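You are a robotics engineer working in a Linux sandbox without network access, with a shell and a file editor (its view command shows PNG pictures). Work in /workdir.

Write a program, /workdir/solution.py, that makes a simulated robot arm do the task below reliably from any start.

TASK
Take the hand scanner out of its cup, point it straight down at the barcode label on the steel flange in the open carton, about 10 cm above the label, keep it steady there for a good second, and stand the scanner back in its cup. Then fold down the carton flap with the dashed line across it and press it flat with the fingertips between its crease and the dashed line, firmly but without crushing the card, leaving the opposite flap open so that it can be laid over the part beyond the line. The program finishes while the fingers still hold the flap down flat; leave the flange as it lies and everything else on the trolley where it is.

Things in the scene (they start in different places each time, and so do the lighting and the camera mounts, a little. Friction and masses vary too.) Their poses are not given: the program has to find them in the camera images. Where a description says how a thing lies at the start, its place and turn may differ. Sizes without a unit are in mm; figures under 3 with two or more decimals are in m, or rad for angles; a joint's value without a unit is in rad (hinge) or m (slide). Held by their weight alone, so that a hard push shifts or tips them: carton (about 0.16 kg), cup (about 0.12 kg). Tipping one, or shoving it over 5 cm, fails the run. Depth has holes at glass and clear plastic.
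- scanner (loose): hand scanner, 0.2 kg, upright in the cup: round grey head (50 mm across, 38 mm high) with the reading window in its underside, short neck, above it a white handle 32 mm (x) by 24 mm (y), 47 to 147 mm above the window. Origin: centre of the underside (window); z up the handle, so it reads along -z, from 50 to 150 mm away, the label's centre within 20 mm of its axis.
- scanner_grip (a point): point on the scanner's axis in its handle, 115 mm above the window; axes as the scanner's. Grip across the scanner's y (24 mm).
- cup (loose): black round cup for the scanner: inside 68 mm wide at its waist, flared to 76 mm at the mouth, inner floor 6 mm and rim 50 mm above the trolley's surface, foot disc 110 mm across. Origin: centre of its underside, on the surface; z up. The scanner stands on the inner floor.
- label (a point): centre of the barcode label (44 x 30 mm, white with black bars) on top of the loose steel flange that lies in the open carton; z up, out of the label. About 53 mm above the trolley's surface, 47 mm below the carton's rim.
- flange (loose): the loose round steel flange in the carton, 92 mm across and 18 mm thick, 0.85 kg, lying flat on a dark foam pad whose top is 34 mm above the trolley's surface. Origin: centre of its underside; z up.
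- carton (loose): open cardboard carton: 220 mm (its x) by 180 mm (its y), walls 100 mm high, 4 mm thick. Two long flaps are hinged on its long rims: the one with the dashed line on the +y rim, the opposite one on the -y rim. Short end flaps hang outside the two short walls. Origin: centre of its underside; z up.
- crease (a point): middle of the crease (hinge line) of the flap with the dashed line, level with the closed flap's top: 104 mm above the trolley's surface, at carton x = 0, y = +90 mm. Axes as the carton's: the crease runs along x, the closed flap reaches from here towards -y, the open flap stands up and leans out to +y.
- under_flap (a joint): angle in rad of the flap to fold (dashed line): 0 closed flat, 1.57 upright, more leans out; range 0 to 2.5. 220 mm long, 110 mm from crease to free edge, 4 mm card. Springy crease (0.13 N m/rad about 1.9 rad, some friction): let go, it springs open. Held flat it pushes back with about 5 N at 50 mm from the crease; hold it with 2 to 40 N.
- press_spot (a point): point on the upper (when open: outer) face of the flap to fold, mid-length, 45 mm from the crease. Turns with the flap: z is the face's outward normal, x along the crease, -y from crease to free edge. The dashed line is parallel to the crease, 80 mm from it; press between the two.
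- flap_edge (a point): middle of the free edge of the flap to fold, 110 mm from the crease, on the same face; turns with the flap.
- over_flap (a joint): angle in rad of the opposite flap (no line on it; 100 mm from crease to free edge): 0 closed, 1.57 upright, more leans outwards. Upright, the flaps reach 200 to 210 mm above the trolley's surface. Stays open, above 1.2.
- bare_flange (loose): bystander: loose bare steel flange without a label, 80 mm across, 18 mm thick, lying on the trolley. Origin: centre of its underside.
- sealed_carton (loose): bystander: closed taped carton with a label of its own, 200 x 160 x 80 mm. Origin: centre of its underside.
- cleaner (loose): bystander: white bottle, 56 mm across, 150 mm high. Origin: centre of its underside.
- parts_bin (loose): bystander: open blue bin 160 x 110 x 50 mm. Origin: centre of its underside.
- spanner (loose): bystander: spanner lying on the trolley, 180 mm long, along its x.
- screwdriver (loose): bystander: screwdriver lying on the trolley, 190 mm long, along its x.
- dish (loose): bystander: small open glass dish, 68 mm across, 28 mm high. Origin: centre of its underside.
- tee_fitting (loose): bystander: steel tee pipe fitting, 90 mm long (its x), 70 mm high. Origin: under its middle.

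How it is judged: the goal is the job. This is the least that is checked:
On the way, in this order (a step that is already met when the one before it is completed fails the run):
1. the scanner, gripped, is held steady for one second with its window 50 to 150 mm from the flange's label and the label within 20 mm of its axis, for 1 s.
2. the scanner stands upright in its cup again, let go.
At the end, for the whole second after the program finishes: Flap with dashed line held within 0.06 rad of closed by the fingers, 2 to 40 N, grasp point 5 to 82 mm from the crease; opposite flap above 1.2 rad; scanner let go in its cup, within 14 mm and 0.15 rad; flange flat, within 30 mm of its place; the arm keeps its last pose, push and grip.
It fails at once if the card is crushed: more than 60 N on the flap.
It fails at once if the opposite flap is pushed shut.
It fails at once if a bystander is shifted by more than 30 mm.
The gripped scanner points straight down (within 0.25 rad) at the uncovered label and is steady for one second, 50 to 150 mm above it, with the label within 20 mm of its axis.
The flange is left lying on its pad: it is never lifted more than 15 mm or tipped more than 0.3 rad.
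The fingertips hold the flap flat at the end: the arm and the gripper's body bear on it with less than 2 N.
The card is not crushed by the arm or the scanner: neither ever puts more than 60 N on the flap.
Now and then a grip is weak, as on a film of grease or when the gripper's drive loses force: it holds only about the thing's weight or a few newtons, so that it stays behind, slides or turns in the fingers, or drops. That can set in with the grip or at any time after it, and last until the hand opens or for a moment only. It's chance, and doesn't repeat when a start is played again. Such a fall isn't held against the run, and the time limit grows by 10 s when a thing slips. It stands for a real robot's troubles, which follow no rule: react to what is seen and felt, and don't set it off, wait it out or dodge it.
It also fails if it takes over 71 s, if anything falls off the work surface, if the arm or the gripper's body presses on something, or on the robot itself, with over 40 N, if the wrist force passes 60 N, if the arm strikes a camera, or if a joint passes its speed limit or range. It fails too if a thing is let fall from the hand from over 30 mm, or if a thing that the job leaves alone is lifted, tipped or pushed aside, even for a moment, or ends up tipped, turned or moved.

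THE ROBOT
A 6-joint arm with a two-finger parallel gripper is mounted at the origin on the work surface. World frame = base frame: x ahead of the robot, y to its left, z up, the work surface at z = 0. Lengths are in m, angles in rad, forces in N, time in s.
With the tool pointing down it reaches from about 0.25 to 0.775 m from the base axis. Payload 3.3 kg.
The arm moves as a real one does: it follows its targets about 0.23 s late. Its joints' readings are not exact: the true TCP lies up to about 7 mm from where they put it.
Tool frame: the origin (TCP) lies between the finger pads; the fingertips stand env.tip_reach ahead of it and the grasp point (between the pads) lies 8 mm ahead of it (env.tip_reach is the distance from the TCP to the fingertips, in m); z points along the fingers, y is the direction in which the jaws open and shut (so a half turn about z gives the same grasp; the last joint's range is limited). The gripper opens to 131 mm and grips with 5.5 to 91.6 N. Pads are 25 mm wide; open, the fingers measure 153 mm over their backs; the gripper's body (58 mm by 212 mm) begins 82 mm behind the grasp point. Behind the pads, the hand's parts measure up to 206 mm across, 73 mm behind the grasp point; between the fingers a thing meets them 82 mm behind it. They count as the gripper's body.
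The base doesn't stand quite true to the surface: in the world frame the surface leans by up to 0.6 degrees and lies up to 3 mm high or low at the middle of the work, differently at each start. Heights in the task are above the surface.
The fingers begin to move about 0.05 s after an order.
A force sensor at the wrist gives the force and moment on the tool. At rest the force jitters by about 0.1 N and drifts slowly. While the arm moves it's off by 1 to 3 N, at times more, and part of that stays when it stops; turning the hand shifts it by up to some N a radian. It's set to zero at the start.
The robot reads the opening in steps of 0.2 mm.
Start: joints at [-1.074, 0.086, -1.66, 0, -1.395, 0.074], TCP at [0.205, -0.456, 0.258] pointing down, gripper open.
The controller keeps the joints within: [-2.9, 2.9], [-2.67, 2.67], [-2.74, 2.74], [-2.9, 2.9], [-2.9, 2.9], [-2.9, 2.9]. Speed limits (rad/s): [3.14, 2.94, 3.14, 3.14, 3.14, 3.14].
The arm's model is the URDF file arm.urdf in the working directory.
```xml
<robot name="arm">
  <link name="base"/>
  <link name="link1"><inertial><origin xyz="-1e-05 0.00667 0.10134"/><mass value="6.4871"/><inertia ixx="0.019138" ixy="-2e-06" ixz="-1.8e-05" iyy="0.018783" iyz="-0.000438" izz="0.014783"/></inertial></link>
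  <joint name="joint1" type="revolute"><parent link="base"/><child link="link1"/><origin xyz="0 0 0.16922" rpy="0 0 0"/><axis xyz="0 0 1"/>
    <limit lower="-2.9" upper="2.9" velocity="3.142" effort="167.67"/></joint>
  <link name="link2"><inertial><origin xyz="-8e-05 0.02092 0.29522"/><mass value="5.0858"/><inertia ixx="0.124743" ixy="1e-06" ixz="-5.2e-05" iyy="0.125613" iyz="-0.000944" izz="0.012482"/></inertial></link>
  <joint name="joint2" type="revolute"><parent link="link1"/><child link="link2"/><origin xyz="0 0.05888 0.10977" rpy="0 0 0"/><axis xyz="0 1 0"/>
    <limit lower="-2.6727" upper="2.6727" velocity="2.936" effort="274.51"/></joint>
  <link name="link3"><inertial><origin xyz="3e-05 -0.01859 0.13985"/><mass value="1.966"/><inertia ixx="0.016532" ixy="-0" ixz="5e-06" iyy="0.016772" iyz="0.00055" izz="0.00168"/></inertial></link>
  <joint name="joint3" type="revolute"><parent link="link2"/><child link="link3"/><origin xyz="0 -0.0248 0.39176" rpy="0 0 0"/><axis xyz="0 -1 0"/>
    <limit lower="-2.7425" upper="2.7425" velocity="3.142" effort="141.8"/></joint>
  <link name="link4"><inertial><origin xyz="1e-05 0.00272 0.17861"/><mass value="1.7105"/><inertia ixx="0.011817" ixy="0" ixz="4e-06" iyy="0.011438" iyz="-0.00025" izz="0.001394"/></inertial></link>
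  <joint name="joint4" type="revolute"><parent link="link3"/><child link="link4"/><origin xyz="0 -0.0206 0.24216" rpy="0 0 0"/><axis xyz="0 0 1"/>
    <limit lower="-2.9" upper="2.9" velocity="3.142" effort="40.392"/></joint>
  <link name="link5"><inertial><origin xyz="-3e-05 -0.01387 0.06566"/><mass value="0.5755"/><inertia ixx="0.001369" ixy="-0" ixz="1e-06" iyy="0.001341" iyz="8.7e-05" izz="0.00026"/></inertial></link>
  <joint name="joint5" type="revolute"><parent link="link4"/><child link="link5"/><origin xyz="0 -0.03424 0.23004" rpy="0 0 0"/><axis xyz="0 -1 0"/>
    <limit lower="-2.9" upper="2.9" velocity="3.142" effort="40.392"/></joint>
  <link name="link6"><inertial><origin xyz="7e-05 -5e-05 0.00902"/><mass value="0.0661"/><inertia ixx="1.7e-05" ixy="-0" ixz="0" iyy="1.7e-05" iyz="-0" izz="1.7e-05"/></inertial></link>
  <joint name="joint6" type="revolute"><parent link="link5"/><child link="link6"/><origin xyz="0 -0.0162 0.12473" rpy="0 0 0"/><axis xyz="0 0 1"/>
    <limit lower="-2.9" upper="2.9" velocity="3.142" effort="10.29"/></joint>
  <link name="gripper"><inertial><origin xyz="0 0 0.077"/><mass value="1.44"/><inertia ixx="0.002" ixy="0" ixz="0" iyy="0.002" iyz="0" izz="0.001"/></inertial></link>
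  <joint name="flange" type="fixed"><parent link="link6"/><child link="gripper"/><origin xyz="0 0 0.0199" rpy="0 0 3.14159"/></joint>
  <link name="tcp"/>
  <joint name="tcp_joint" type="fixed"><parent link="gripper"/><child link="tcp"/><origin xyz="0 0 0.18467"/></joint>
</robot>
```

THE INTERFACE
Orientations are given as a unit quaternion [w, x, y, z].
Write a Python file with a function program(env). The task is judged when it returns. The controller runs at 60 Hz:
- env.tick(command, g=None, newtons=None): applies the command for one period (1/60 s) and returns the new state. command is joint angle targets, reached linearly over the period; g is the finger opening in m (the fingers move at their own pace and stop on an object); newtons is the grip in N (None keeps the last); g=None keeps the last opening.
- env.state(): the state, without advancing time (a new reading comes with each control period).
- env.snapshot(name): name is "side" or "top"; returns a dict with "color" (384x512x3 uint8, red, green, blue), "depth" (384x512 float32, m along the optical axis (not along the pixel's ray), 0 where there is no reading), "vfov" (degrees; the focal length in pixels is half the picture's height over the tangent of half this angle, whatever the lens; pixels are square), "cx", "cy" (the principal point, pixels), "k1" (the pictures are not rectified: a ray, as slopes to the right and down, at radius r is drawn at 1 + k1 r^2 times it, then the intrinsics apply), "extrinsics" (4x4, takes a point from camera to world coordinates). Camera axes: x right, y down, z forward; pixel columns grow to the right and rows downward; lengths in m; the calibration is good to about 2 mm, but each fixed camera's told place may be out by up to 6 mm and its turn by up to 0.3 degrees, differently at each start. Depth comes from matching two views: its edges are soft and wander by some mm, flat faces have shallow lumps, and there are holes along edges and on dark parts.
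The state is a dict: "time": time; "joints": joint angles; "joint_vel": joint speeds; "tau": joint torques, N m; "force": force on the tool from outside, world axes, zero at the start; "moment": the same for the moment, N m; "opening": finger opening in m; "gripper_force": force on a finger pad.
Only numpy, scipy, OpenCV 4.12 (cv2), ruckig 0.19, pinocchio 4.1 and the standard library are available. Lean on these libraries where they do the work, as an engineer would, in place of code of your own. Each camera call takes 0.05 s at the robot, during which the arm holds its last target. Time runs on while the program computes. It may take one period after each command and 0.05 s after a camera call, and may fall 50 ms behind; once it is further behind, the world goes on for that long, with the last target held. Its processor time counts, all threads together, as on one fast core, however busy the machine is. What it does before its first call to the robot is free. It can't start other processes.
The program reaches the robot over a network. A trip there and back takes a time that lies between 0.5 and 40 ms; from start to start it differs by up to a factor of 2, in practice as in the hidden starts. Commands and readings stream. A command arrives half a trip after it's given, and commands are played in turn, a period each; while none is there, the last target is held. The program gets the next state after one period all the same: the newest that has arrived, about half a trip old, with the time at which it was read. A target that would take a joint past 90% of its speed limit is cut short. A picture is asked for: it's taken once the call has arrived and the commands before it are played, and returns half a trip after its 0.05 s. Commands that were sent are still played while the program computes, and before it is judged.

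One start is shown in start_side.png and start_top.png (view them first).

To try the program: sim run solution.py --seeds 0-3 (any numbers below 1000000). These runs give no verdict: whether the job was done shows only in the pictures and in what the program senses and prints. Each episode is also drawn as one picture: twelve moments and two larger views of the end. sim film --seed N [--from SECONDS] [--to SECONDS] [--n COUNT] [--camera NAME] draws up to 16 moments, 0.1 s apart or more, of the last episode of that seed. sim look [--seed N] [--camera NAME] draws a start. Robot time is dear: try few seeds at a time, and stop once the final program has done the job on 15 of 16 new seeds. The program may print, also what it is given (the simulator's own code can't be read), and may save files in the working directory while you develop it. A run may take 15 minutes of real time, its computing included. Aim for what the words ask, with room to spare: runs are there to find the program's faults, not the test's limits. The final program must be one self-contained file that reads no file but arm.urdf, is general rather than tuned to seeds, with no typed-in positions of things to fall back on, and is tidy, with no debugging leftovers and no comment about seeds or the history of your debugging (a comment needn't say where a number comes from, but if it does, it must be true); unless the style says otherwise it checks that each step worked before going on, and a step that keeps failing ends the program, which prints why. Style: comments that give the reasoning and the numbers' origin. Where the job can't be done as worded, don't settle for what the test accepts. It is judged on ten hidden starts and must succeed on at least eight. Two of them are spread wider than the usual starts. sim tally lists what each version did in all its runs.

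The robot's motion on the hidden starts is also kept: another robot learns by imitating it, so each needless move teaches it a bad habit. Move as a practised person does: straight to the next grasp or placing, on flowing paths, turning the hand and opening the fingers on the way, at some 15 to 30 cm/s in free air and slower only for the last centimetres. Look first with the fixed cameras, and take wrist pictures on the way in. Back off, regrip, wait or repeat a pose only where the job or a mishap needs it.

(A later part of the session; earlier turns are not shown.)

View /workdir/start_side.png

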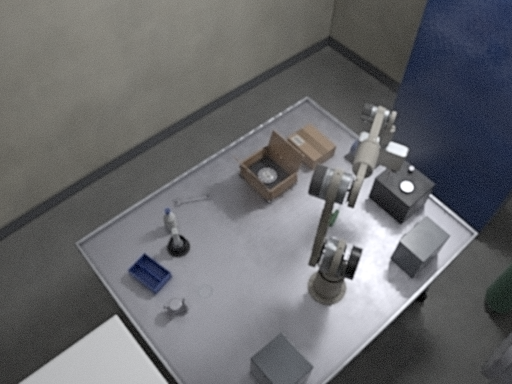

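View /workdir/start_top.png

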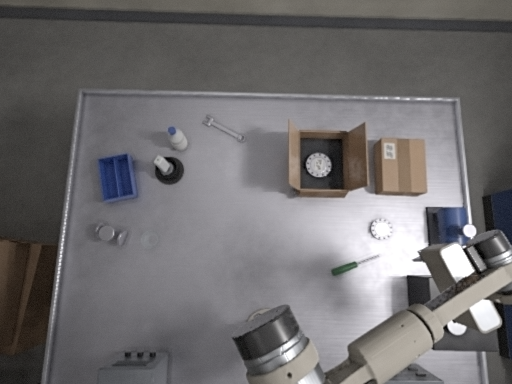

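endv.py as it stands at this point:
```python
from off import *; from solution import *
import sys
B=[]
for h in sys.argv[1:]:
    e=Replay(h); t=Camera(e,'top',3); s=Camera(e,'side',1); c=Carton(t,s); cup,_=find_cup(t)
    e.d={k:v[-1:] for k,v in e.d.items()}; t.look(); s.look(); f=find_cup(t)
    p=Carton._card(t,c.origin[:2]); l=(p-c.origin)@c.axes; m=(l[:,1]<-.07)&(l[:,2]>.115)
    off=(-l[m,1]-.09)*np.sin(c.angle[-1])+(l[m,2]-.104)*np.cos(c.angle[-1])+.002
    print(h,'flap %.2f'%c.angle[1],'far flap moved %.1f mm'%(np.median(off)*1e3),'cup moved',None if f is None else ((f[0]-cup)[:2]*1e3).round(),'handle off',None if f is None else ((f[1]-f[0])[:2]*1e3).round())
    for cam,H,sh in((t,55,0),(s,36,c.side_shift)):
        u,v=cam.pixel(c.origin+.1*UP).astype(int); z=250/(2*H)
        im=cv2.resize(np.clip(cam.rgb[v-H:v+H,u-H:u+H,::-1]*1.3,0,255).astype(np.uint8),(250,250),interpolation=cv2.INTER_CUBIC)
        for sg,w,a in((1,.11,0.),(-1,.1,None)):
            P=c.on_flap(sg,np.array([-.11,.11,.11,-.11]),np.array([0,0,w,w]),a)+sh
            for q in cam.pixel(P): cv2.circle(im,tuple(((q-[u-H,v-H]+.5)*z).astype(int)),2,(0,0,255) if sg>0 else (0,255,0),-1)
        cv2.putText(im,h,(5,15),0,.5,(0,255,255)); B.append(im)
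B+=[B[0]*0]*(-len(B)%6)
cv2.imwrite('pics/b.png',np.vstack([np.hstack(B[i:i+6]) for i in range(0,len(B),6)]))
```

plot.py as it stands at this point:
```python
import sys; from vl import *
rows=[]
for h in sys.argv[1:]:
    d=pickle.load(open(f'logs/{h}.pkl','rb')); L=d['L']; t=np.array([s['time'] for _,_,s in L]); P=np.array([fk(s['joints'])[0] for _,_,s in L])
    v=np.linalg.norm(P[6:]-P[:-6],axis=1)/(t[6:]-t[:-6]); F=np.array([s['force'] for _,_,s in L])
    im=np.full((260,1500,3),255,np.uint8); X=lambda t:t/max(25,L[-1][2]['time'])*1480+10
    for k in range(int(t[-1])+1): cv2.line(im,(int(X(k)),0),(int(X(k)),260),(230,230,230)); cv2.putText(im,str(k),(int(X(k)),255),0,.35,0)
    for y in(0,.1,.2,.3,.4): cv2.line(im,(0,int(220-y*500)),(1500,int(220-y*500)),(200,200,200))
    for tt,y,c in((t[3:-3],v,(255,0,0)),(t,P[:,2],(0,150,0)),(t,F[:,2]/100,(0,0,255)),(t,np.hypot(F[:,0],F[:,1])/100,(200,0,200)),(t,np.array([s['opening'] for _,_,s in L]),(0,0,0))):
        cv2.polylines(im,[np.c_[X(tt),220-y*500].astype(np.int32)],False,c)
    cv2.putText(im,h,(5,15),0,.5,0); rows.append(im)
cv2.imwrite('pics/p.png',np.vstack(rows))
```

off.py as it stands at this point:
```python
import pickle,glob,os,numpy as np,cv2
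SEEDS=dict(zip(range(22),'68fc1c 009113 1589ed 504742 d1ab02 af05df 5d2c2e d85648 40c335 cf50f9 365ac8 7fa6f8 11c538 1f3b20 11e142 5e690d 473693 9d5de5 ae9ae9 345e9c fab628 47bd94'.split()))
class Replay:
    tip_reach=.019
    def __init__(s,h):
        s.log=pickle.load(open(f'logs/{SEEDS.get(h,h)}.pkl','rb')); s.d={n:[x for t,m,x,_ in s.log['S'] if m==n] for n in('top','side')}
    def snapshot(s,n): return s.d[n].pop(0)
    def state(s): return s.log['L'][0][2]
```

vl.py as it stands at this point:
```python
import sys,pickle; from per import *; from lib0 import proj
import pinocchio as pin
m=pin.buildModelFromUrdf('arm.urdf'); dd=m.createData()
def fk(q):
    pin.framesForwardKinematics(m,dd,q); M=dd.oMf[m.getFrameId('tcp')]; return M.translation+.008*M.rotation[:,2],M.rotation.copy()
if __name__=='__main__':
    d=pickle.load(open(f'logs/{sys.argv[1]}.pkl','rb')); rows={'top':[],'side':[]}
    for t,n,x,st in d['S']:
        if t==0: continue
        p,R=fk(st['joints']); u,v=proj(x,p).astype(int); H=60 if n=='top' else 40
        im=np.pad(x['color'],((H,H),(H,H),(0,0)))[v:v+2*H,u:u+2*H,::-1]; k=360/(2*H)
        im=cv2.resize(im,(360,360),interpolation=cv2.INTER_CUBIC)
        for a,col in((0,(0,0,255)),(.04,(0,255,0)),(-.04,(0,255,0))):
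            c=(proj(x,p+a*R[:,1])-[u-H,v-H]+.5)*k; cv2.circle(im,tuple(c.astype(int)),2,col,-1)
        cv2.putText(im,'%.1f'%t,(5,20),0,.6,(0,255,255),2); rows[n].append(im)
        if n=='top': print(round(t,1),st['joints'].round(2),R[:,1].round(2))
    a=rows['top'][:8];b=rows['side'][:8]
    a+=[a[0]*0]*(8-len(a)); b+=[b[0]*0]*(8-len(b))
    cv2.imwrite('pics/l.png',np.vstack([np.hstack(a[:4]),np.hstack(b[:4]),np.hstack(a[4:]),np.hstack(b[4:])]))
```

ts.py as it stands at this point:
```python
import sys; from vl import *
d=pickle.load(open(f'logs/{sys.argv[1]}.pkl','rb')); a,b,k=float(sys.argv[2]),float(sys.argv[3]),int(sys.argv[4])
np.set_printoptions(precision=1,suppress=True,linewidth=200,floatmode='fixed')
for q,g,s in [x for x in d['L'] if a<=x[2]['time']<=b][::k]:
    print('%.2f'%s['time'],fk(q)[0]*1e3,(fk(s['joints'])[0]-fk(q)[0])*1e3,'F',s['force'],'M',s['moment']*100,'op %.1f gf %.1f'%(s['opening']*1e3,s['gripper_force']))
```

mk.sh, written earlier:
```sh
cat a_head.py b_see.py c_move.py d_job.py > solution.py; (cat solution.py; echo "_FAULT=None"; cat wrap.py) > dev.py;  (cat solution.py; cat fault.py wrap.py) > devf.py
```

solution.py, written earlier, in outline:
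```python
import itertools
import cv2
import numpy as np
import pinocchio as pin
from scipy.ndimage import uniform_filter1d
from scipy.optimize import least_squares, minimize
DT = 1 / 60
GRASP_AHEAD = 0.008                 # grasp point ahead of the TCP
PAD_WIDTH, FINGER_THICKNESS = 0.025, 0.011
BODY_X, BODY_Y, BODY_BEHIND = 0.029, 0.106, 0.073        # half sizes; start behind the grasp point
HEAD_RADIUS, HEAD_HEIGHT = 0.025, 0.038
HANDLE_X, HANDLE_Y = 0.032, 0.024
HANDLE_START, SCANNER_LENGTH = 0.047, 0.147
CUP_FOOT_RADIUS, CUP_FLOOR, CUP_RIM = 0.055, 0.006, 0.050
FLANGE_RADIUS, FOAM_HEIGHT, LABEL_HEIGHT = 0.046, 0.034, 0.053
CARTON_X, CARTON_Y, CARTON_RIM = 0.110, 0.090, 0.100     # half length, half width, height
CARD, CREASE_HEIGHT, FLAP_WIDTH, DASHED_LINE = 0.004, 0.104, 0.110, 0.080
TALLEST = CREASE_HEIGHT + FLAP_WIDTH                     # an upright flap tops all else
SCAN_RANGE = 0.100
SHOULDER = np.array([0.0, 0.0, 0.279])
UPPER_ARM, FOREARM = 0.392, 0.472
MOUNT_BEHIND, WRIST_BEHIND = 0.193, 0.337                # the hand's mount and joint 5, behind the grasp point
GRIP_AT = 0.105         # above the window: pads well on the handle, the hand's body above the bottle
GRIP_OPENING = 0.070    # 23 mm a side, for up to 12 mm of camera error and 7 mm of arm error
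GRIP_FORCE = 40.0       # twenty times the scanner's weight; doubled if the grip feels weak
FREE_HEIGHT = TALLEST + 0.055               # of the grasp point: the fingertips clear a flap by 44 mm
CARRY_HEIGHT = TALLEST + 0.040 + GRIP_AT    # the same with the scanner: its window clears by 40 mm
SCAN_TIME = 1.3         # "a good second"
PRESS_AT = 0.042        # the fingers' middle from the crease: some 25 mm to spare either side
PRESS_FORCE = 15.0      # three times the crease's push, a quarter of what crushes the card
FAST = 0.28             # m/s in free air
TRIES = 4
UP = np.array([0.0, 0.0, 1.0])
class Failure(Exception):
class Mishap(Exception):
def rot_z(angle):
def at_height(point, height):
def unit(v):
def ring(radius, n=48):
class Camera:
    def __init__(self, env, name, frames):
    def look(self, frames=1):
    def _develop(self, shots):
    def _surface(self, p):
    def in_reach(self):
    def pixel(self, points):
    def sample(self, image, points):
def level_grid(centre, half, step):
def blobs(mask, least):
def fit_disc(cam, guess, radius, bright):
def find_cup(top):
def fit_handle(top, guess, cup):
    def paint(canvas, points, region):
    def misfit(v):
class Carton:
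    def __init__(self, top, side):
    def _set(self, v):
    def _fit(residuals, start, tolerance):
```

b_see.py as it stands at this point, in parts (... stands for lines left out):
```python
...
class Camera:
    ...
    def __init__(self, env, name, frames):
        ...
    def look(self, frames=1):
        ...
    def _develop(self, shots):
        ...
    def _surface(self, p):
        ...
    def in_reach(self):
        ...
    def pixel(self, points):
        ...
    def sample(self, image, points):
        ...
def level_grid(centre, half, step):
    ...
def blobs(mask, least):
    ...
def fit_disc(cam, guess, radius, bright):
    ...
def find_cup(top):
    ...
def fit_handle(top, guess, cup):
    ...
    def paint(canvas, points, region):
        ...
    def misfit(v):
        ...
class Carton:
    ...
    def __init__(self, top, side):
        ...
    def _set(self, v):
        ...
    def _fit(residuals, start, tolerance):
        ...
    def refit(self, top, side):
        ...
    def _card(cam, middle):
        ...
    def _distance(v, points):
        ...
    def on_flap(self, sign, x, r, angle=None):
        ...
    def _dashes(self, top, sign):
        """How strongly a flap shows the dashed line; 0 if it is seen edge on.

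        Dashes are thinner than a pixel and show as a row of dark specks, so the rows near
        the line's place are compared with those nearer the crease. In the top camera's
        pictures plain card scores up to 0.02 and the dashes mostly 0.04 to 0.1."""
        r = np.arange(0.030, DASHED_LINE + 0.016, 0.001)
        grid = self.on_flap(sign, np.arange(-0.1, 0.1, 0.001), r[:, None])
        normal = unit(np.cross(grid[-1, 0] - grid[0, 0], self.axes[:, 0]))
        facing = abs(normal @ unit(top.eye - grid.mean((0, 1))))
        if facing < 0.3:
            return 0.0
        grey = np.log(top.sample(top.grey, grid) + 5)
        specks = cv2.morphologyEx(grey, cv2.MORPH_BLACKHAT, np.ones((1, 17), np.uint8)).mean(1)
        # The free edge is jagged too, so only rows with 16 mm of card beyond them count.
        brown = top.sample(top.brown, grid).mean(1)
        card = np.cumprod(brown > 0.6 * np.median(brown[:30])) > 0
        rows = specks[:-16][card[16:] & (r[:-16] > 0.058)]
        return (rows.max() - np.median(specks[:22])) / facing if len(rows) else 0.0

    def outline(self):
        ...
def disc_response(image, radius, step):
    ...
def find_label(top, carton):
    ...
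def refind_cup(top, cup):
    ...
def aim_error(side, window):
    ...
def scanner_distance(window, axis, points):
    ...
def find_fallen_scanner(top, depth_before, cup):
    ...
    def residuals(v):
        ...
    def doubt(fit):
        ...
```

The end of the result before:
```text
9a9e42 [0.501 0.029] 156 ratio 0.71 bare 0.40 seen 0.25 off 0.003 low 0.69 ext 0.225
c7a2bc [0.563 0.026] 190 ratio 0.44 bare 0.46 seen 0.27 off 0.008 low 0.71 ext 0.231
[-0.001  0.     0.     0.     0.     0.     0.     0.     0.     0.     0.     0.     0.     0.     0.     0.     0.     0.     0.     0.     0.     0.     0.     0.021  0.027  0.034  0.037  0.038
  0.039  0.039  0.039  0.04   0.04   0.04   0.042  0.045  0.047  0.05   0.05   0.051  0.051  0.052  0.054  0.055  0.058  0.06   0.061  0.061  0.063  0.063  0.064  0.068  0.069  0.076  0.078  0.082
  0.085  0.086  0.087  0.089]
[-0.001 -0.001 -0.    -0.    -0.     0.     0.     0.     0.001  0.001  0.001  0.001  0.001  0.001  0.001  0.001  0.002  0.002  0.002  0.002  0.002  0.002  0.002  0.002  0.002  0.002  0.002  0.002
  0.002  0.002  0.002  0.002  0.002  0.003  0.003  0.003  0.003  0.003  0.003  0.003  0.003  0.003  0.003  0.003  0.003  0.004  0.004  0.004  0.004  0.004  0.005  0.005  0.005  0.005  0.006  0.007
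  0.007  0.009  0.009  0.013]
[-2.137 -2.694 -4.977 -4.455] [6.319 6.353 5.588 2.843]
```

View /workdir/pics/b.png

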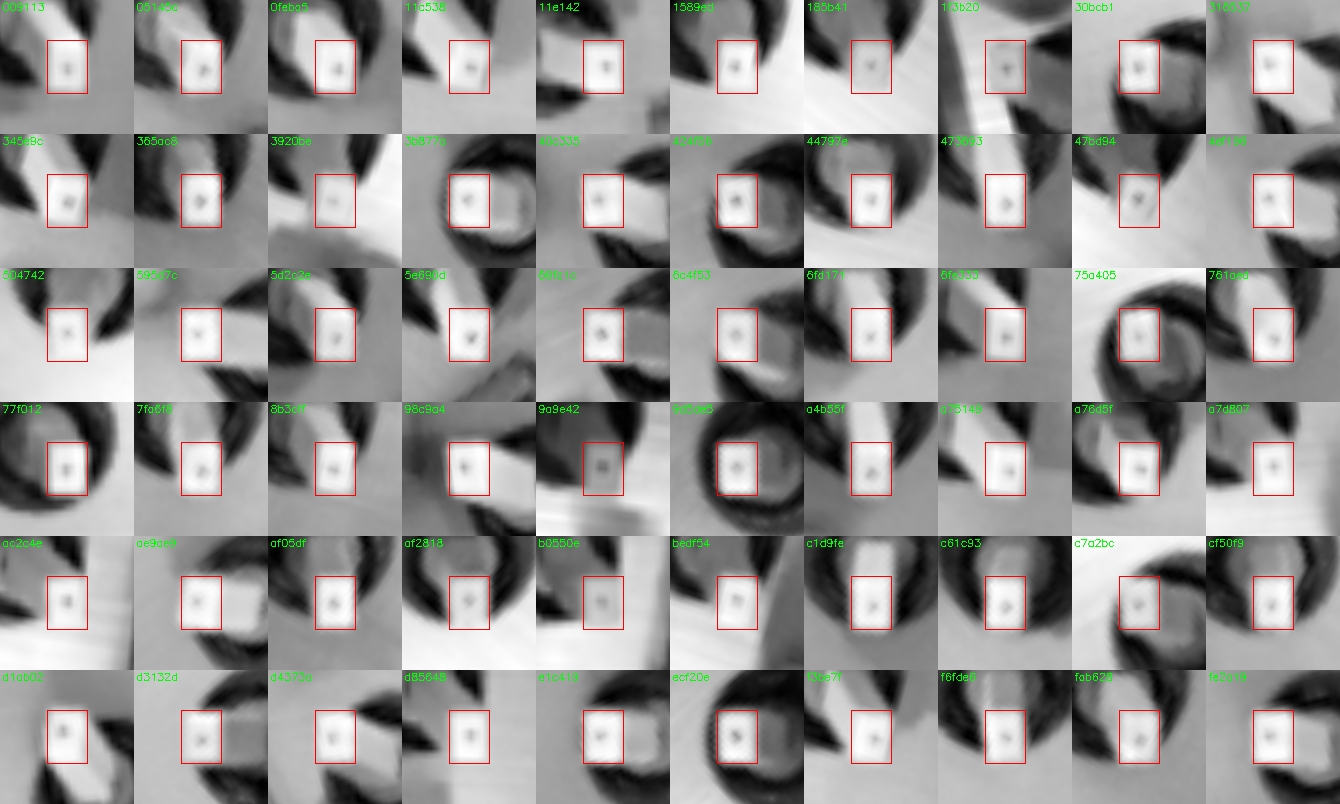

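```bash
cd /workdir; sed -i 's/plain card scores up to 0.02 and the dashes mostly 0.04 to 0.1/plain card scores up to 0.013, and dashes that show mostly 0.03 to 0.09/' b_see.py; sh mk.sh; sim run dev.py --seeds 116,106,124,120 | grep -v -e printed: -e drawn; python3 endv.py 424f56 6c4f53 a75149 316537
cat > fault.py <<'E'
_FAULT={'6fe333':(1.8,.07),'0feba5':(6.3,.075),'c61c93':(0.15,.5),'3b877a':(99,0),'98c9a4':(99,0),'b0550e':(7.0,.3)}
_sic=Job.stand_in_cup
def _s(self,seat,*a,**k):
    if self.arm.env.name=='3b877a': seat=seat+[.012,.016,0]
    return _sic(self,seat,*a,**k)
Job.stand_in_cup=_s
_st=Arm.step
def _step(self,*a,**k):
    _st(self,*a,**k); e=self.env
    if e.name=='98c9a4' and e.t0 and e.t>e.t0+.5 and not getattr(e,'cured',0):
        if self.opening>.03: e.cured=1
        self.state=dict(self.state,gripper_force=.6*self.state['gripper_force'])
Arm.step=_step
E
sh mk.sh; sim run devf.py --seeds 100-105 | grep -v -e printed: -e drawn; python3 plot.py 424f56 6fe333f 0feba5f 3b877af 98c9a4f
```

View /workdir/pics/p.png

View /workdir/pics/b.png

```text
seed 116: ran (19.51 s, 0.41 s of it while the program computed)
  peaks (forces smoothed over 0.04 s; joint_speed as a share of its limit): {'wrist_N': 23.7, 'joint_speed': 0.54}
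    [9.3] label scanned
    [18.1] flap held flat with 23 N, +4 mm from the expected height
    logs/424f56.pkl
seed 106: ran (20.28 s, 0.3 s of it while the program computed)
  peaks (forces smoothed over 0.04 s; joint_speed as a share of its limit): {'wrist_N': 18.68, 'joint_speed': 0.44}
    [9.2] label scanned
    [18.9] flap held flat with 18 N, +2 mm from the expected height
    logs/6c4f53.pkl
seed 124: ran (26.66 s, 0.4 s of it while the program computed)
  peaks (forces smoothed over 0.04 s; joint_speed as a share of its limit): {'wrist_N': 16.73, 'joint_speed': 0.46}
    [5.8] the grip feels weak: squeezing harder
    [6.4] the scanner slipped out of the fingers
    [14.4] label scanned
    [25.2] flap held flat with 16 N, -0 mm from the expected height
    logs/a75149.pkl
seed 120: ran (22.22 s, 0.29 s of it while the program computed)
  peaks (forces smoothed over 0.04 s; joint_speed as a share of its limit): {'wrist_N': 16.2, 'joint_speed': 0.43}
    [10.4] label scanned
    [20.8] flap held flat with 16 N, -3 mm from the expected height
    logs/316537.pkl
4 run
424f56 flap 2.20 far flap moved 1.2 mm cup moved [-0. -0.] handle off [-1.  1.]
6c4f53 flap 2.07 far flap moved 10.2 mm cup moved [-0. -0.] handle off [-3. -7.]
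a75149 flap 2.05 far flap moved -1.9 mm cup moved [  7. -17.] handle off [-3. -7.]
316537 flap 1.98 far flap moved 11.2 mm cup moved [ -1. -10.] handle off [-3. -2.]
seed 100: ran (51.88 s, 1.3 s of it while the program computed)
  peaks (forces smoothed over 0.04 s; joint_speed as a share of its limit): {'wrist_N': 17.66, 'joint_speed': 0.47}
    [7.4] the grip feels weak: squeezing harder
    [7.6] the scanner slipped out of the fingers
    [10.2] regrasping with the hand pitched 65 degrees to the scanner
    [24.1] the scanner landed at the height of the cup's rim: shifting it
    [24.7] the scanner landed at the height of the cup's rim: shifting it
    [38.3] label scanned
    [49.9] flap held flat with 17 N, +0 mm from the expected height
    logs/6fe333f.pkl
seed 101: ran (41.32 s, 1.04 s of it while the program computed)
  peaks (forces smoothed over 0.04 s; joint_speed as a share of its limit): {'wrist_N': 20.42, 'joint_speed': 0.48}
    [10.3] label scanned
    [11.5] the grip feels weak: squeezing harder
    [11.6] the scanner slipped out of the fingers
    [14.5] regrasping with the hand pitched 95 degrees to the scanner
    [39.8] flap held flat with 20 N, -0 mm from the expected height
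    logs/0feba5f.pkl
seed 102: ran (31.85 s, 0.62 s of it while the program computed)
  peaks (forces smoothed over 0.04 s; joint_speed as a share of its limit): {'wrist_N': 21.63, 'joint_speed': 0.5}
    [5.1] the grip feels weak: squeezing harder
    [5.8] the scanner slipped out of the fingers
    [8.8] the grip feels weak: squeezing harder
    [13.5] the grip stayed weak, so the scanner was put down to be gripped afresh
    [21.1] label scanned
    [30.3] flap held flat with 21 N, +0 mm from the expected height
    logs/c61c93f.pkl
seed 103: ran (66.16 s, 1.33 s of it while the program computed)
  peaks (forces smoothed over 0.04 s; joint_speed as a share of its limit): {'wrist_N': 55.08, 'joint_speed': 0.44}
    [9.6] label scanned
    [13.0] the scanner landed at the height of the cup's rim: shifting it
    [13.5] the scanner landed at the height of the cup's rim: shifting it
    [14.3] the cup's floor was not felt where it should be
    [17.0] regrasping with the hand pitched 20 degrees to the scanner
    [27.2] the scanner landed at the height of the cup's rim: shifting it
    [27.7] the scanner landed at the height of the cup's rim: shifting it
    [32.3] the scanner does not stand in its cup
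    [33.0] regrasping with the hand pitched 20 degrees to the scanner
    [43.0] the scanner landed at the height of the cup's rim: shifting it
    [43.6] the scanner landed at the height of the cup's rim: shifting it
    [48.3] the scanner does not stand in its cup
    [49.2] regrasping with the hand pitched 20 degrees to the scanner
    [59.3] the scanner landed at the height of the cup's rim: shifting it
    [59.9] the scanner landed at the height of the cup's rim: shifting it
    [64.5] the scanner does not stand in its cup
    [64.5] stopped: scan_and_put_back went wrong 4 times
    logs/3b877af.pkl
seed 104: ran (36.01 s, 0.53 s of it while the program computed)
  peaks (forces smoothed over 0.04 s; joint_speed as a share of its limit): {'wrist_N': 18.56, 'joint_speed': 0.88}
    [6.2] the grip feels weak: squeezing harder
    [10.7] the grip stayed weak, so the scanner was put down to be gripped afresh
    [14.6] the grip feels weak: squeezing harder
    [14.8] the scanner slipped out of the fingers
    [18.2] the grip feels weak: squeezing harder
    [22.9] label scanned
    [34.6] flap held flat with 18 N, +2 mm from the expected height
    logs/98c9a4f.pkl
seed 105: ran (17.12 s, 0.74 s of it while the program computed)
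  peaks (forces smoothed over 0.04 s; joint_speed as a share of its limit): {'wrist_N': 4.51, 'joint_speed': 0.24}
    [10.8] label scanned
    [12.7] the grip feels weak: squeezing harder
    [13.1] the scanner slipped out of the fingers
    [15.2] stopped: the scanner lies where the hand cannot get at it
    logs/b0550ef.pkl
6 run
```

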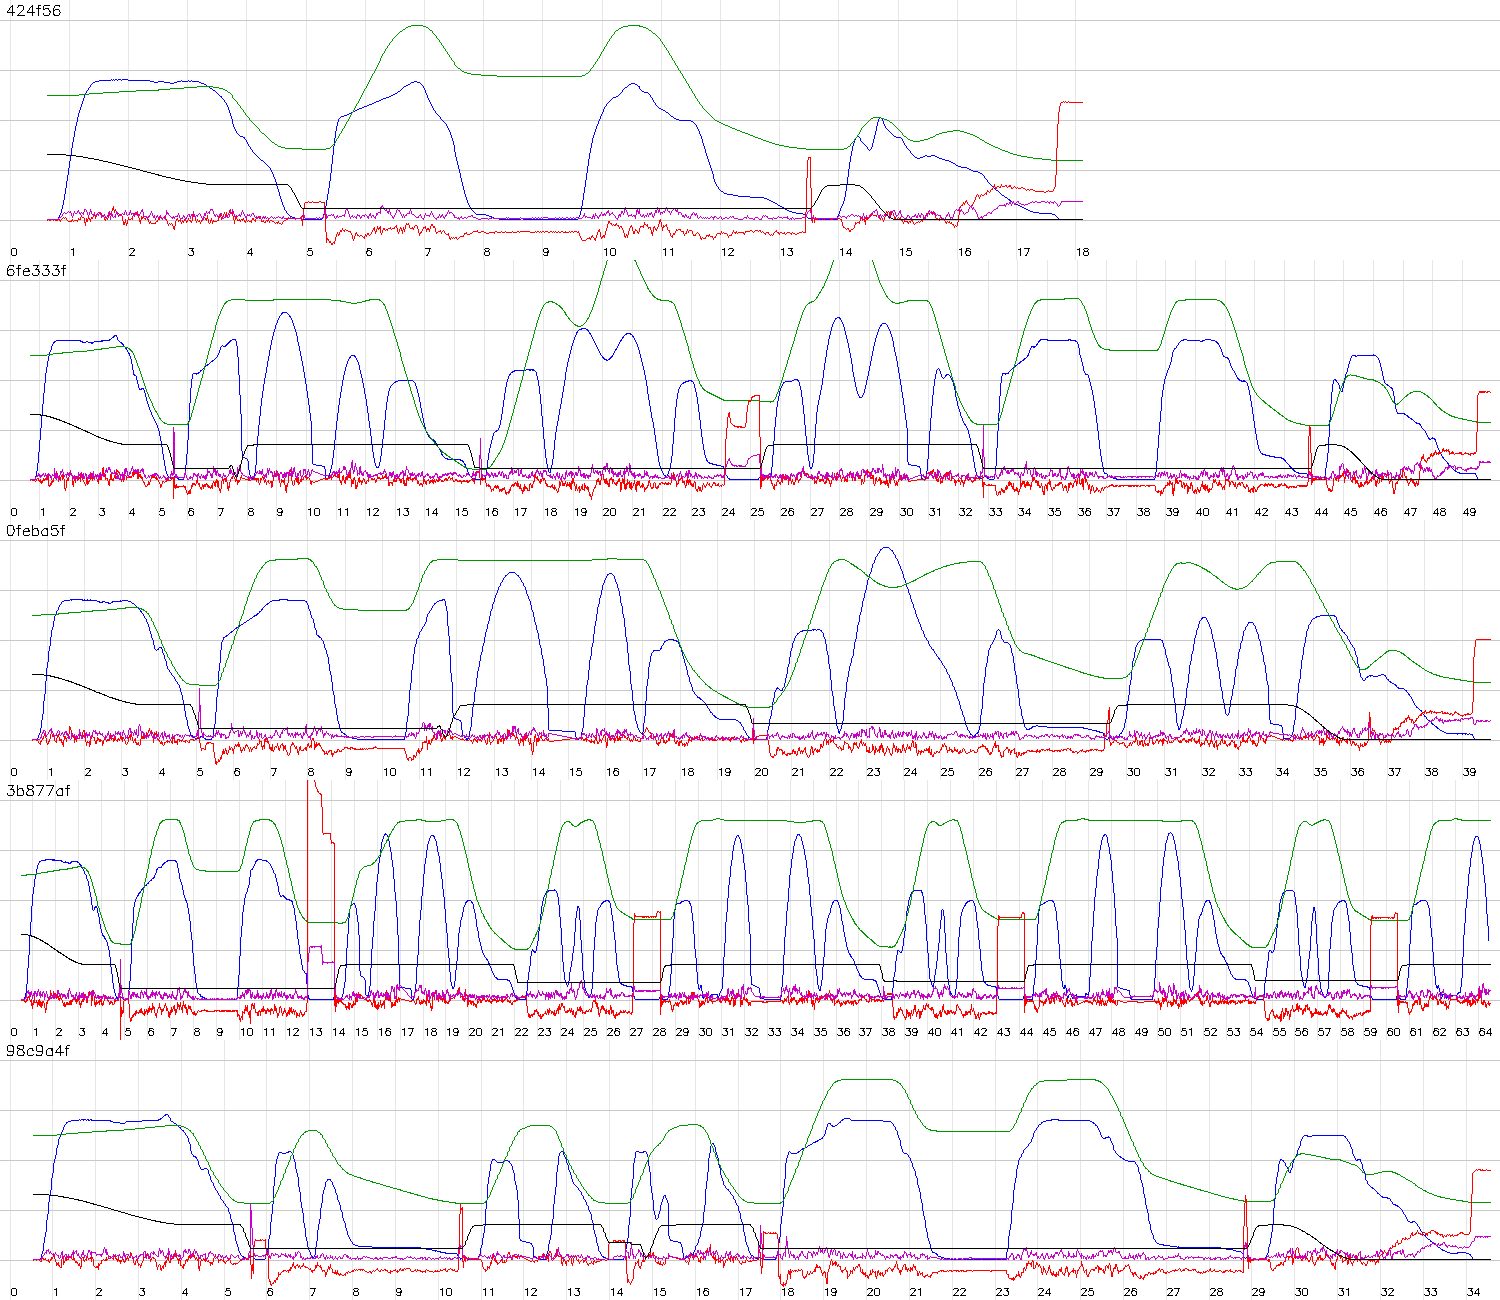

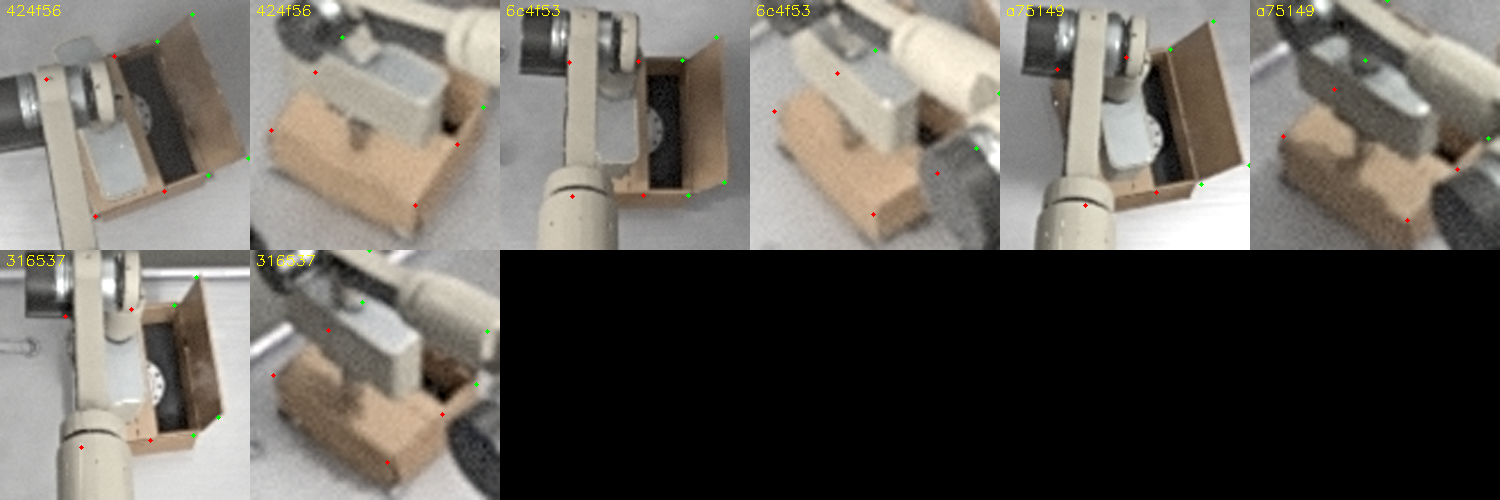

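```bash
cd /workdir; cat > v17.py <<'E'
from off import *; from solution import *; from vl import fk
np.set_printoptions(precision=1,suppress=True,linewidth=200)
for f in sorted(glob.glob('logs/*.pkl')):
    h=f[5:-4]; e=Replay(h) if os.path.getsize(f)>1 else 0
    L=e.log['L']
    if len(L)<400 or (h[-1]=='f' and len(h)==7 and os.path.exists(f[:-5]+'.pkl') and len(Replay(h[:-1]).log['L'])>400): continue
    k=next(i for i,(q,g,s) in enumerate(L) if g==0); M0=np.mean([L[i][2]['moment'] for i in range(k,k+4)],0); p,R=fk(L[k][2]['joints'])
    j=next(i for i in range(k+3,k+40) if abs((L[i][2]['moment']-M0)@R[:,0])>.06 or L[i][2]['gripper_force']>5)
    sg=np.sign((L[j][2]['moment']-M0)@R[:,0]); op=(L[j][2]['opening']+L[j-1][2]['opening'])/2
    off=-sg*(op-.024)/2*R[:,1]*-1
    t=Camera(e,'top',3); s=Camera(e,'side',1); c=Carton(t,s); lab=find_label(t,c); a=None
    if e.d['side'] and len(h)==6:
        s.look(); a=aim_error(s,lab+c.side_shift+.1*UP)
    print(h,'offset %.1f'%(sg*(op-.024)*500),'shift.jaw %.1f'%(c.side_shift@R[:,1]*1e3),'jaw',R[:2,1],'final %.1f'%(L[j+12][2]['opening']*1e3),'aim',None if a is None else a*1e3)
E
python3 v17.py; python3 ts.py 316537 4.8 5.5 1 | cut -c1-5,45-; python3 ts.py 316537 17.5 20.8 6
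```

```text
009113 offset -1.7 shift.jaw 14.4 jaw [ 0. -1.] final 24.8 aim [  0.1   0.1 -14.3]
0feba5f offset 7.5 shift.jaw 5.4 jaw [ 0.2 -1. ] final 23.8 aim None
11c538 offset 5.6 shift.jaw -2.5 jaw [ 0.1 -1. ] final 24.6 aim [ -0.2  -0.2 -11.8]
11e142 offset -3.7 shift.jaw -0.6 jaw [-0. -1.] final 23.8 aim [ 3.3  3.6 -8.8]
1589ed offset 1.7 shift.jaw -11.6 jaw [ 0.3 -1. ] final 24.4 aim [-3.3 -2.9 -7.2]
185b41 offset 5.6 shift.jaw -7.8 jaw [ 0.6 -0.8] final 23.8 aim [-2.9 -2.8 -6.9]
1f3b20 offset 3.7 shift.jaw 6.7 jaw [-0.2 -1. ] final 24.0 aim [-0.5 -0.5  5.6]
316537 offset 9.4 shift.jaw -7.3 jaw [-0.2 -1. ] final 23.8 aim [-5.3 -6.4  4.4]
345e9c offset 2.0 shift.jaw 6.1 jaw [ 0.4 -0.9] final 26.6 aim [-4.9 -5.1  9.7]
365ac8 offset 5.6 shift.jaw -7.8 jaw [ 0.7 -0.7] final 23.8 aim [-2.9 -3.  -4.2]
3920be offset -5.6 shift.jaw 16.4 jaw [ 0.4 -0.9] final 23.8 aim None
3b877af offset -5.6 shift.jaw 6.1 jaw [-0.6 -0.8] final 23.8 aim None
40c335 offset 9.4 shift.jaw 5.0 jaw [-0.2 -1. ] final 23.8 aim [ -5.4  -5.6 -14.1]
424f56 offset 1.7 shift.jaw 1.3 jaw [-0.4 -0.9] final 23.8 aim [ 2.8  3.  -3.3]
473693 offset 9.4 shift.jaw 12.5 jaw [ 0.7 -0.7] final 23.8 aim [-2.3 -2.5  3.5]
47bd94 offset 5.6 shift.jaw -0.6 jaw [ 0.6 -0.8] final 26.0 aim [-3.7 -3.7 -9.3]
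504742 offset 7.5 shift.jaw 4.7 jaw [ 0.6 -0.8] final 23.8 aim None
5d2c2e offset 3.7 shift.jaw -2.4 jaw [ 0.5 -0.9] final 23.8 aim [-2.3 -2.5  4.5]
5e690d offset 5.6 shift.jaw -1.6 jaw [ 0.7 -0.7] final 23.8 aim [0.8 0.9 6.9]
68fc1c offset -1.7 shift.jaw 4.8 jaw [-0.5 -0.9] final 24.0 aim None
6c4f53 offset 5.6 shift.jaw -5.0 jaw [-0.6 -0.8] final 23.8 aim [ -2.9  -3.2 -11.3]
6fe333f offset 11.3 shift.jaw -7.9 jaw [ 0.1 -1. ] final 23.8 aim None
7fa6f8 offset 3.7 shift.jaw 4.9 jaw [ 0.5 -0.9] final 24.0 aim [ -4.9  -5.1 -11.3]
98c9a4f offset 5.6 shift.jaw 5.7 jaw [-0.1 -1. ] final 23.8 aim None
9d5de5 offset 1.7 shift.jaw 1.8 jaw [-0.7 -0.7] final 23.8 aim [-3.  -3.3  7.7]
a75149 offset 9.4 shift.jaw -6.9 jaw [ 0.1 -1. ] final 23.8 aim [ 0.5  0.5 -2. ]
a76d5f offset 3.7 shift.jaw -2.7 jaw [ 0.1 -1. ] final 23.8 aim [-12.9 -11.  -23.7]
ae9ae9 offset 1.7 shift.jaw -2.8 jaw [-0.7 -0.7] final 24.0 aim [ 0.9  0.9 -9.4]
af05df offset 5.6 shift.jaw -6.0 jaw [ 0.5 -0.8] final 23.8 aim None
b0550ef offset -3.7 shift.jaw 7.0 jaw [ 0. -1.] final 23.8 aim None
c61c93f offset 5.6 shift.jaw 2.9 jaw [ 0.7 -0.7] final 23.8 aim None
cf50f9 offset 0.3 shift.jaw -18.0 jaw [ 0.5 -0.9] final 23.8 aim [-1.3 -1.4  0.6]
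d1ab02 offset 7.5 shift.jaw -3.5 jaw [-0.1 -1. ] final 23.8 aim [-3.3 -3.1 12.3]
d3132d offset 1.7 shift.jaw 4.9 jaw [-0.7 -0.7] final 23.8 aim [-4.  -4.4  1.3]
d4373a offset 9.4 shift.jaw -0.0 jaw [-0.1 -1. ] final 23.8 aim [ -5.4  -6.1 -14.6]
d85648 offset 5.6 shift.jaw -3.0 jaw [ 0. -1.] final 23.8 aim [ -0.3  -0.3 -11.4]
e1c419 offset 3.7 shift.jaw -8.8 jaw [-0.4 -0.9] final 24.0 aim [-3.1 -3.3 -0.6]
fab628 offset 9.4 shift.jaw 5.2 jaw [ 0.5 -0.9] final 23.8 aim [-4.3 -4.7 11.6]
4.80 [-0.3  0.3  0.2] M [-0.0  0.5  0.6] op 70.1 gf 0.0
4.82 [0.7 0.2 0.5] M [-0.1  0.0 -0.7] op 70.1 gf 0.0
4.83 [-0.0 -0.1  0.1] M [ 1.0  1.3 -0.5] op 70.1 gf 0.0
4.85 [ 0.2 -0.6 -0.5] M [ 0.5 -0.1  0.4] op 70.1 gf 0.0
4.87 [ 0.3  0.1 -0.4] M [-1.4  1.0  0.2] op 70.1 gf 0.0
4.88 [-0.4 -0.1 -0.4] M [-0.1  0.4 -0.3] op 70.1 gf 0.0
4.90 [-0.4 -0.1 -0.7] M [-0.5  0.5 -0.3] op 70.1 gf 0.0
4.92 [ 0.0 -0.4 -0.7] M [-1.1 -0.3 -0.4] op 70.1 gf 0.0
4.93 [-0.3 -0.1 -0.7] M [-0.9  0.2  0.4] op 70.1 gf 0.0
4.95 [-0.0 -0.2 -1.1] M [-0.4  0.2  0.4] op 70.1 gf 0.0
4.97 [ 0.3 -0.1 -1.0] M [-1.7 -0.2 -1.4] op 70.1 gf 0.0
4.98 [ 0.3 -0.5 -0.9] M [ 0.5 -0.3  0.4] op 70.1 gf 0.0
5.00 [-0.1 -0.5 -0.7] M [-0.1  1.9 -1.1] op 70.1 gf 0.0
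5.02 [-0.2 -0.2 -1.3] M [ 0.1 -0.7 -0.1] op 70.1 gf 0.0
5.03 [-0.6 -0.2 -1.0] M [-0.3 -0.3  0.5] op 70.1 gf 0.0
5.05 [-0.5  0.1 -1.1] M [-0.4  0.5  0.7] op 70.1 gf 0.0
5.07 [-0.4 -0.1 -0.5] M [-1.0  0.8  0.5] op 70.1 gf 0.0
5.08 [-0.8 -0.4 -0.9] M [-0.9  0.7  0.3] op 70.1 gf 0.0
5.10 [-0.2 -0.3 -1.0] M [ 0.6  1.2 -0.1] op 70.1 gf 0.0
5.12 [-0.1  0.1 -0.8] M [-0.3  0.6 -1.3] op 70.1 gf 0.0
5.13 [-0.2 -0.1 -0.4] M [-1.4  0.4 -0.2] op 70.1 gf 0.0
5.15 [ 0.0 -0.0 -0.4] M [ 1.8 -0.1 -0.3] op 70.1 gf 0.0
5.17 [ 0.1 -0.1 -0.5] M [ 0.1  0.6 -0.5] op 70.1 gf 0.0
5.18 [-0.0 -0.3 -0.4] M [ 0.4  0.9 -0.5] op 70.1 gf 0.0
5.20 [-0.2 -0.4 -0.3] M [ 0.1  0.2 -0.5] op 70.1 gf 0.0
5.22 [-0.1 -0.4 -0.2] M [ 0.1  0.2 -1.2] op 69.2 gf 0.0
5.23 [-0.1 -0.3 -0.2] M [ 0.6 -0.2 -1.1] op 67.3 gf 0.0
5.25 [-0.1 -0.3 -0.1] M [ 0.1  0.1 -0.6] op 65.0 gf 0.0
5.27 [-0.1 -0.3  0.0] M [ 0.2  0.4 -0.5] op 62.1 gf 0.0
5.28 [-0.1 -0.4 -0.1] M [-0.3  0.2 -0.1] op 59.0 gf 0.0
5.30 [-0.0 -0.4 -0.1] M [-1.4  0.2 -1.2] op 55.5 gf 0.0
5.32 .1 -0.5  0.0] M [0.7 0.8 0.1] op 52.1 gf 0.0
5.33 .1 -0.4 -0.1] M [-0.1  0.9 -0.7] op 48.4 gf 0.0
5.35 .1 -0.5  0.0] M [-0.5  0.8  0.8] op 44.6 gf 0.0
5.37 .4 -0.6  0.5] M [11.3 -2.1 -0.4] op 41.0 gf 0.5
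5.38 0 0.4 0.2] M [ 8.6 -2.8 -0.4] op 37.1 gf 0.1
5.40 3 0.2 0.4] M [ 9.0 -3.8 -1.3] op 33.3 gf 0.2
5.42 2 0.3 0.3] M [ 9.3 -4.3 -0.7] op 29.3 gf 0.2
5.43 .1 -0.4  1.0] M [19.3  1.9 -3.2] op 25.5 gf 3.3
5.45 .0 -8.7  1.2] M [-177.5   14.4    3.8] op 23.8 gf 39.9
5.47 .1 -0.3 -1.3] M [ -4.3 -43.5   0.4] op 23.8 gf 40.0
5.48 .4  0.1 -1.1] M [ 3.1 25.5 -0.1] op 23.8 gf 40.0
5.50 .7  0.3 -1.5] M [ 3.9 -7.3 -0.0] op 23.8 gf 40.0
17.50 [662.6  72.3 168.0] [-3.1 33.2  3.0] F [-0.3 -0.3 -0.7] M [-1.8  1.0 -0.8] op 0.5 gf 0.0
17.60 [663.8  60.1 172.1] [-3.1 29.9 -3.7] F [ 0.8 -0.4 -0.7] M [-2.7  0.9  0.8] op 0.5 gf 0.0
17.70 [665.0  47.9 175.8] [-2.7 28.2 -7.5] F [0.3 0.1 0.3] M [-1.3 -0.3  1.3] op 0.5 gf 0.0
17.80 [666.3  36.0 178.8] [ -2.8  27.3 -10.0] F [ 0.9  0.6 -0.5] M [16.5 -7.3  1.0] op 0.5 gf 0.5
17.90 [667.5  24.2 180.1] [-3.3 26.8 -7.7] F [ 0.4 -0.1 -1.8] M [12.7  1.8  1.0] op 0.5 gf 0.3
18.00 [668.6  12.9 178.8] [-2.8 26.0 -2.5] F [-0.1  0.4 -0.6] M [16.4  3.7  0.9] op 0.5 gf 0.4
18.10 [669.7   2.5 175.6] [-2.2 24.6  3.0] F [ 0.1  1.3 -1.8] M [38.8  4.2  1.1] op 0.5 gf 0.8
18.20 [670.6  -6.6 170.8] [-2.0 22.6  8.7] F [ 0.1  1.6 -2.1] M [41.6  1.6  0.4] op 0.5 gf 0.8
18.30 [671.4 -14.4 164.9] [-2.6 19.9 13.8] F [-0.5  1.2  1.9] M [28.1 -2.6  0.8] op 0.5 gf 0.9
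18.40 [672.0 -20.6 158.4] [-1.6 16.7 16.4] F [-0.8  1.3  2.0] M [27.4 19.2 -0.7] op 0.5 gf 1.1
18.50 [672.5 -25.2 151.8] [ 0.3 13.4 17.5] F [0.2 0.7 2.9] M [21.7 18.8 -1.4] op 0.5 gf 1.3
18.60 [672.8 -28.3 145.7] [ 0.9 10.1 16.4] F [-0.0  1.2  3.5] M [14.1 -9.7  0.5] op 0.5 gf 1.5
18.70 [673.0 -30.3 140.5] [ 0.4  7.1 14.1] F [ 0.5 -0.2  4.5] M [  4.9 -18.2   2.4] op 0.5 gf 1.7
18.80 [673.2 -31.5 136.1] [ 0.2  4.7 11.9] F [0.6 0.0 5.4] M [-11.3 -17.5   1.4] op 0.5 gf 1.9
18.90 [673.2 -32.3 132.4] [ 0.1  3.1 10.1] F [ 0.9 -0.9  5.9] M [-25.2 -13.6   1.1] op 0.5 gf 2.1
19.00 [673.3 -33.0 129.3] [0.1 2.1 8.7] F [ 0.5 -0.8  5.7] M [-40.7  -9.4   0.6] op 0.5 gf 2.2
19.10 [673.4 -33.5 126.7] [0.2 1.3 7.4] F [ 0.4 -1.9  5.7] M [-52.5  -7.8   1.0] op 0.5 gf 2.3
19.20 [673.4 -33.8 124.8] [0.2 0.7 6.1] F [ 0.7 -2.6  5.8] M [-67.7  -8.3   1.3] op 0.5 gf 2.4
19.30 [673.4 -33.9 123.3] [0.3 0.2 4.9] F [ 0.7 -3.0  5.4] M [-66.5 -11.1   2.4] op 0.5 gf 2.5
19.40 [673.4 -33.9 122.1] [ 0.3 -0.1  4.0] F [ 0.8 -2.8  5.8] M [-62.0  -9.6   0.3] op 0.5 gf 2.5
19.50 [673.4 -33.9 120.9] [ 0.3 -0.2  3.5] F [ 0.6 -2.2  5.7] M [-61.8  -8.3   1.0] op 0.5 gf 2.5
19.60 [673.4 -34.0 119.7] [ 0.3 -0.3  3.3] F [ 0.5 -2.8  5.7] M [-62.2  -8.2   0.5] op 0.5 gf 2.5
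19.70 [673.4 -34.0 118.5] [ 0.3 -0.3  3.2] F [ 0.2 -2.5  5.7] M [-62.4  -7.6   1.0] op 0.5 gf 2.5
19.80 [673.4 -34.1 117.3] [ 0.3 -0.3  3.2] F [ 0.4 -2.4  5.4] M [-61.5  -6.1   0.3] op 0.5 gf 2.6
19.90 [673.4 -34.1 116.1] [ 0.3 -0.3  3.1] F [ 0.5 -2.3  5.7] M [-61.3  -7.4  -0.1] op 0.5 gf 2.6
20.00 [673.4 -34.1 114.9] [ 0.3 -0.3  3.2] F [ 0.3 -2.5  5.6] M [-60.7  -5.8   0.3] op 0.5 gf 2.6
20.10 [673.4 -34.2 113.7] [ 0.3 -0.3  3.2] F [ 0.5 -2.5  5.5] M [-61.2  -5.8   0.9] op 0.5 gf 2.7
20.20 [673.4 -34.2 112.5] [ 0.3 -0.3  3.1] F [ 0.7 -2.6  5.7] M [-61.1  -6.2   1.7] op 0.5 gf 2.7
20.30 [673.4 -34.3 111.3] [ 0.3 -0.3  3.2] F [ 0.5 -2.8  5.6] M [-60.7  -4.6   1.4] op 0.5 gf 2.8
20.40 [673.4 -34.3 112.3] [ 0.4 -0.3  1.3] F [-1.2 -2.0 15.7] M [-47.3  37.5   2.0] op 0.5 gf 7.8
20.50 [673.4 -34.3 112.3] [ 0.4 -0.3  1.2] F [-2.6 -1.9 16.0] M [-44.4  67.4   0.8] op 0.5 gf 7.9
20.60 [673.4 -34.3 112.3] [ 0.4 -0.3  1.3] F [-2.6 -1.9 15.9] M [-45.1  67.3   2.1] op 0.5 gf 7.9
20.70 [673.4 -34.3 112.3] [ 0.4 -0.3  1.3] F [-2.6 -2.0 15.9] M [-46.2  67.8   2.1] op 0.5 gf 7.9
20.80 [673.4 -34.3 112.3] [ 0.4 -0.3  1.2] F [-2.5 -1.9 16.0] M [-46.3  66.6   1.6] op 0.5 gf 7.9
```

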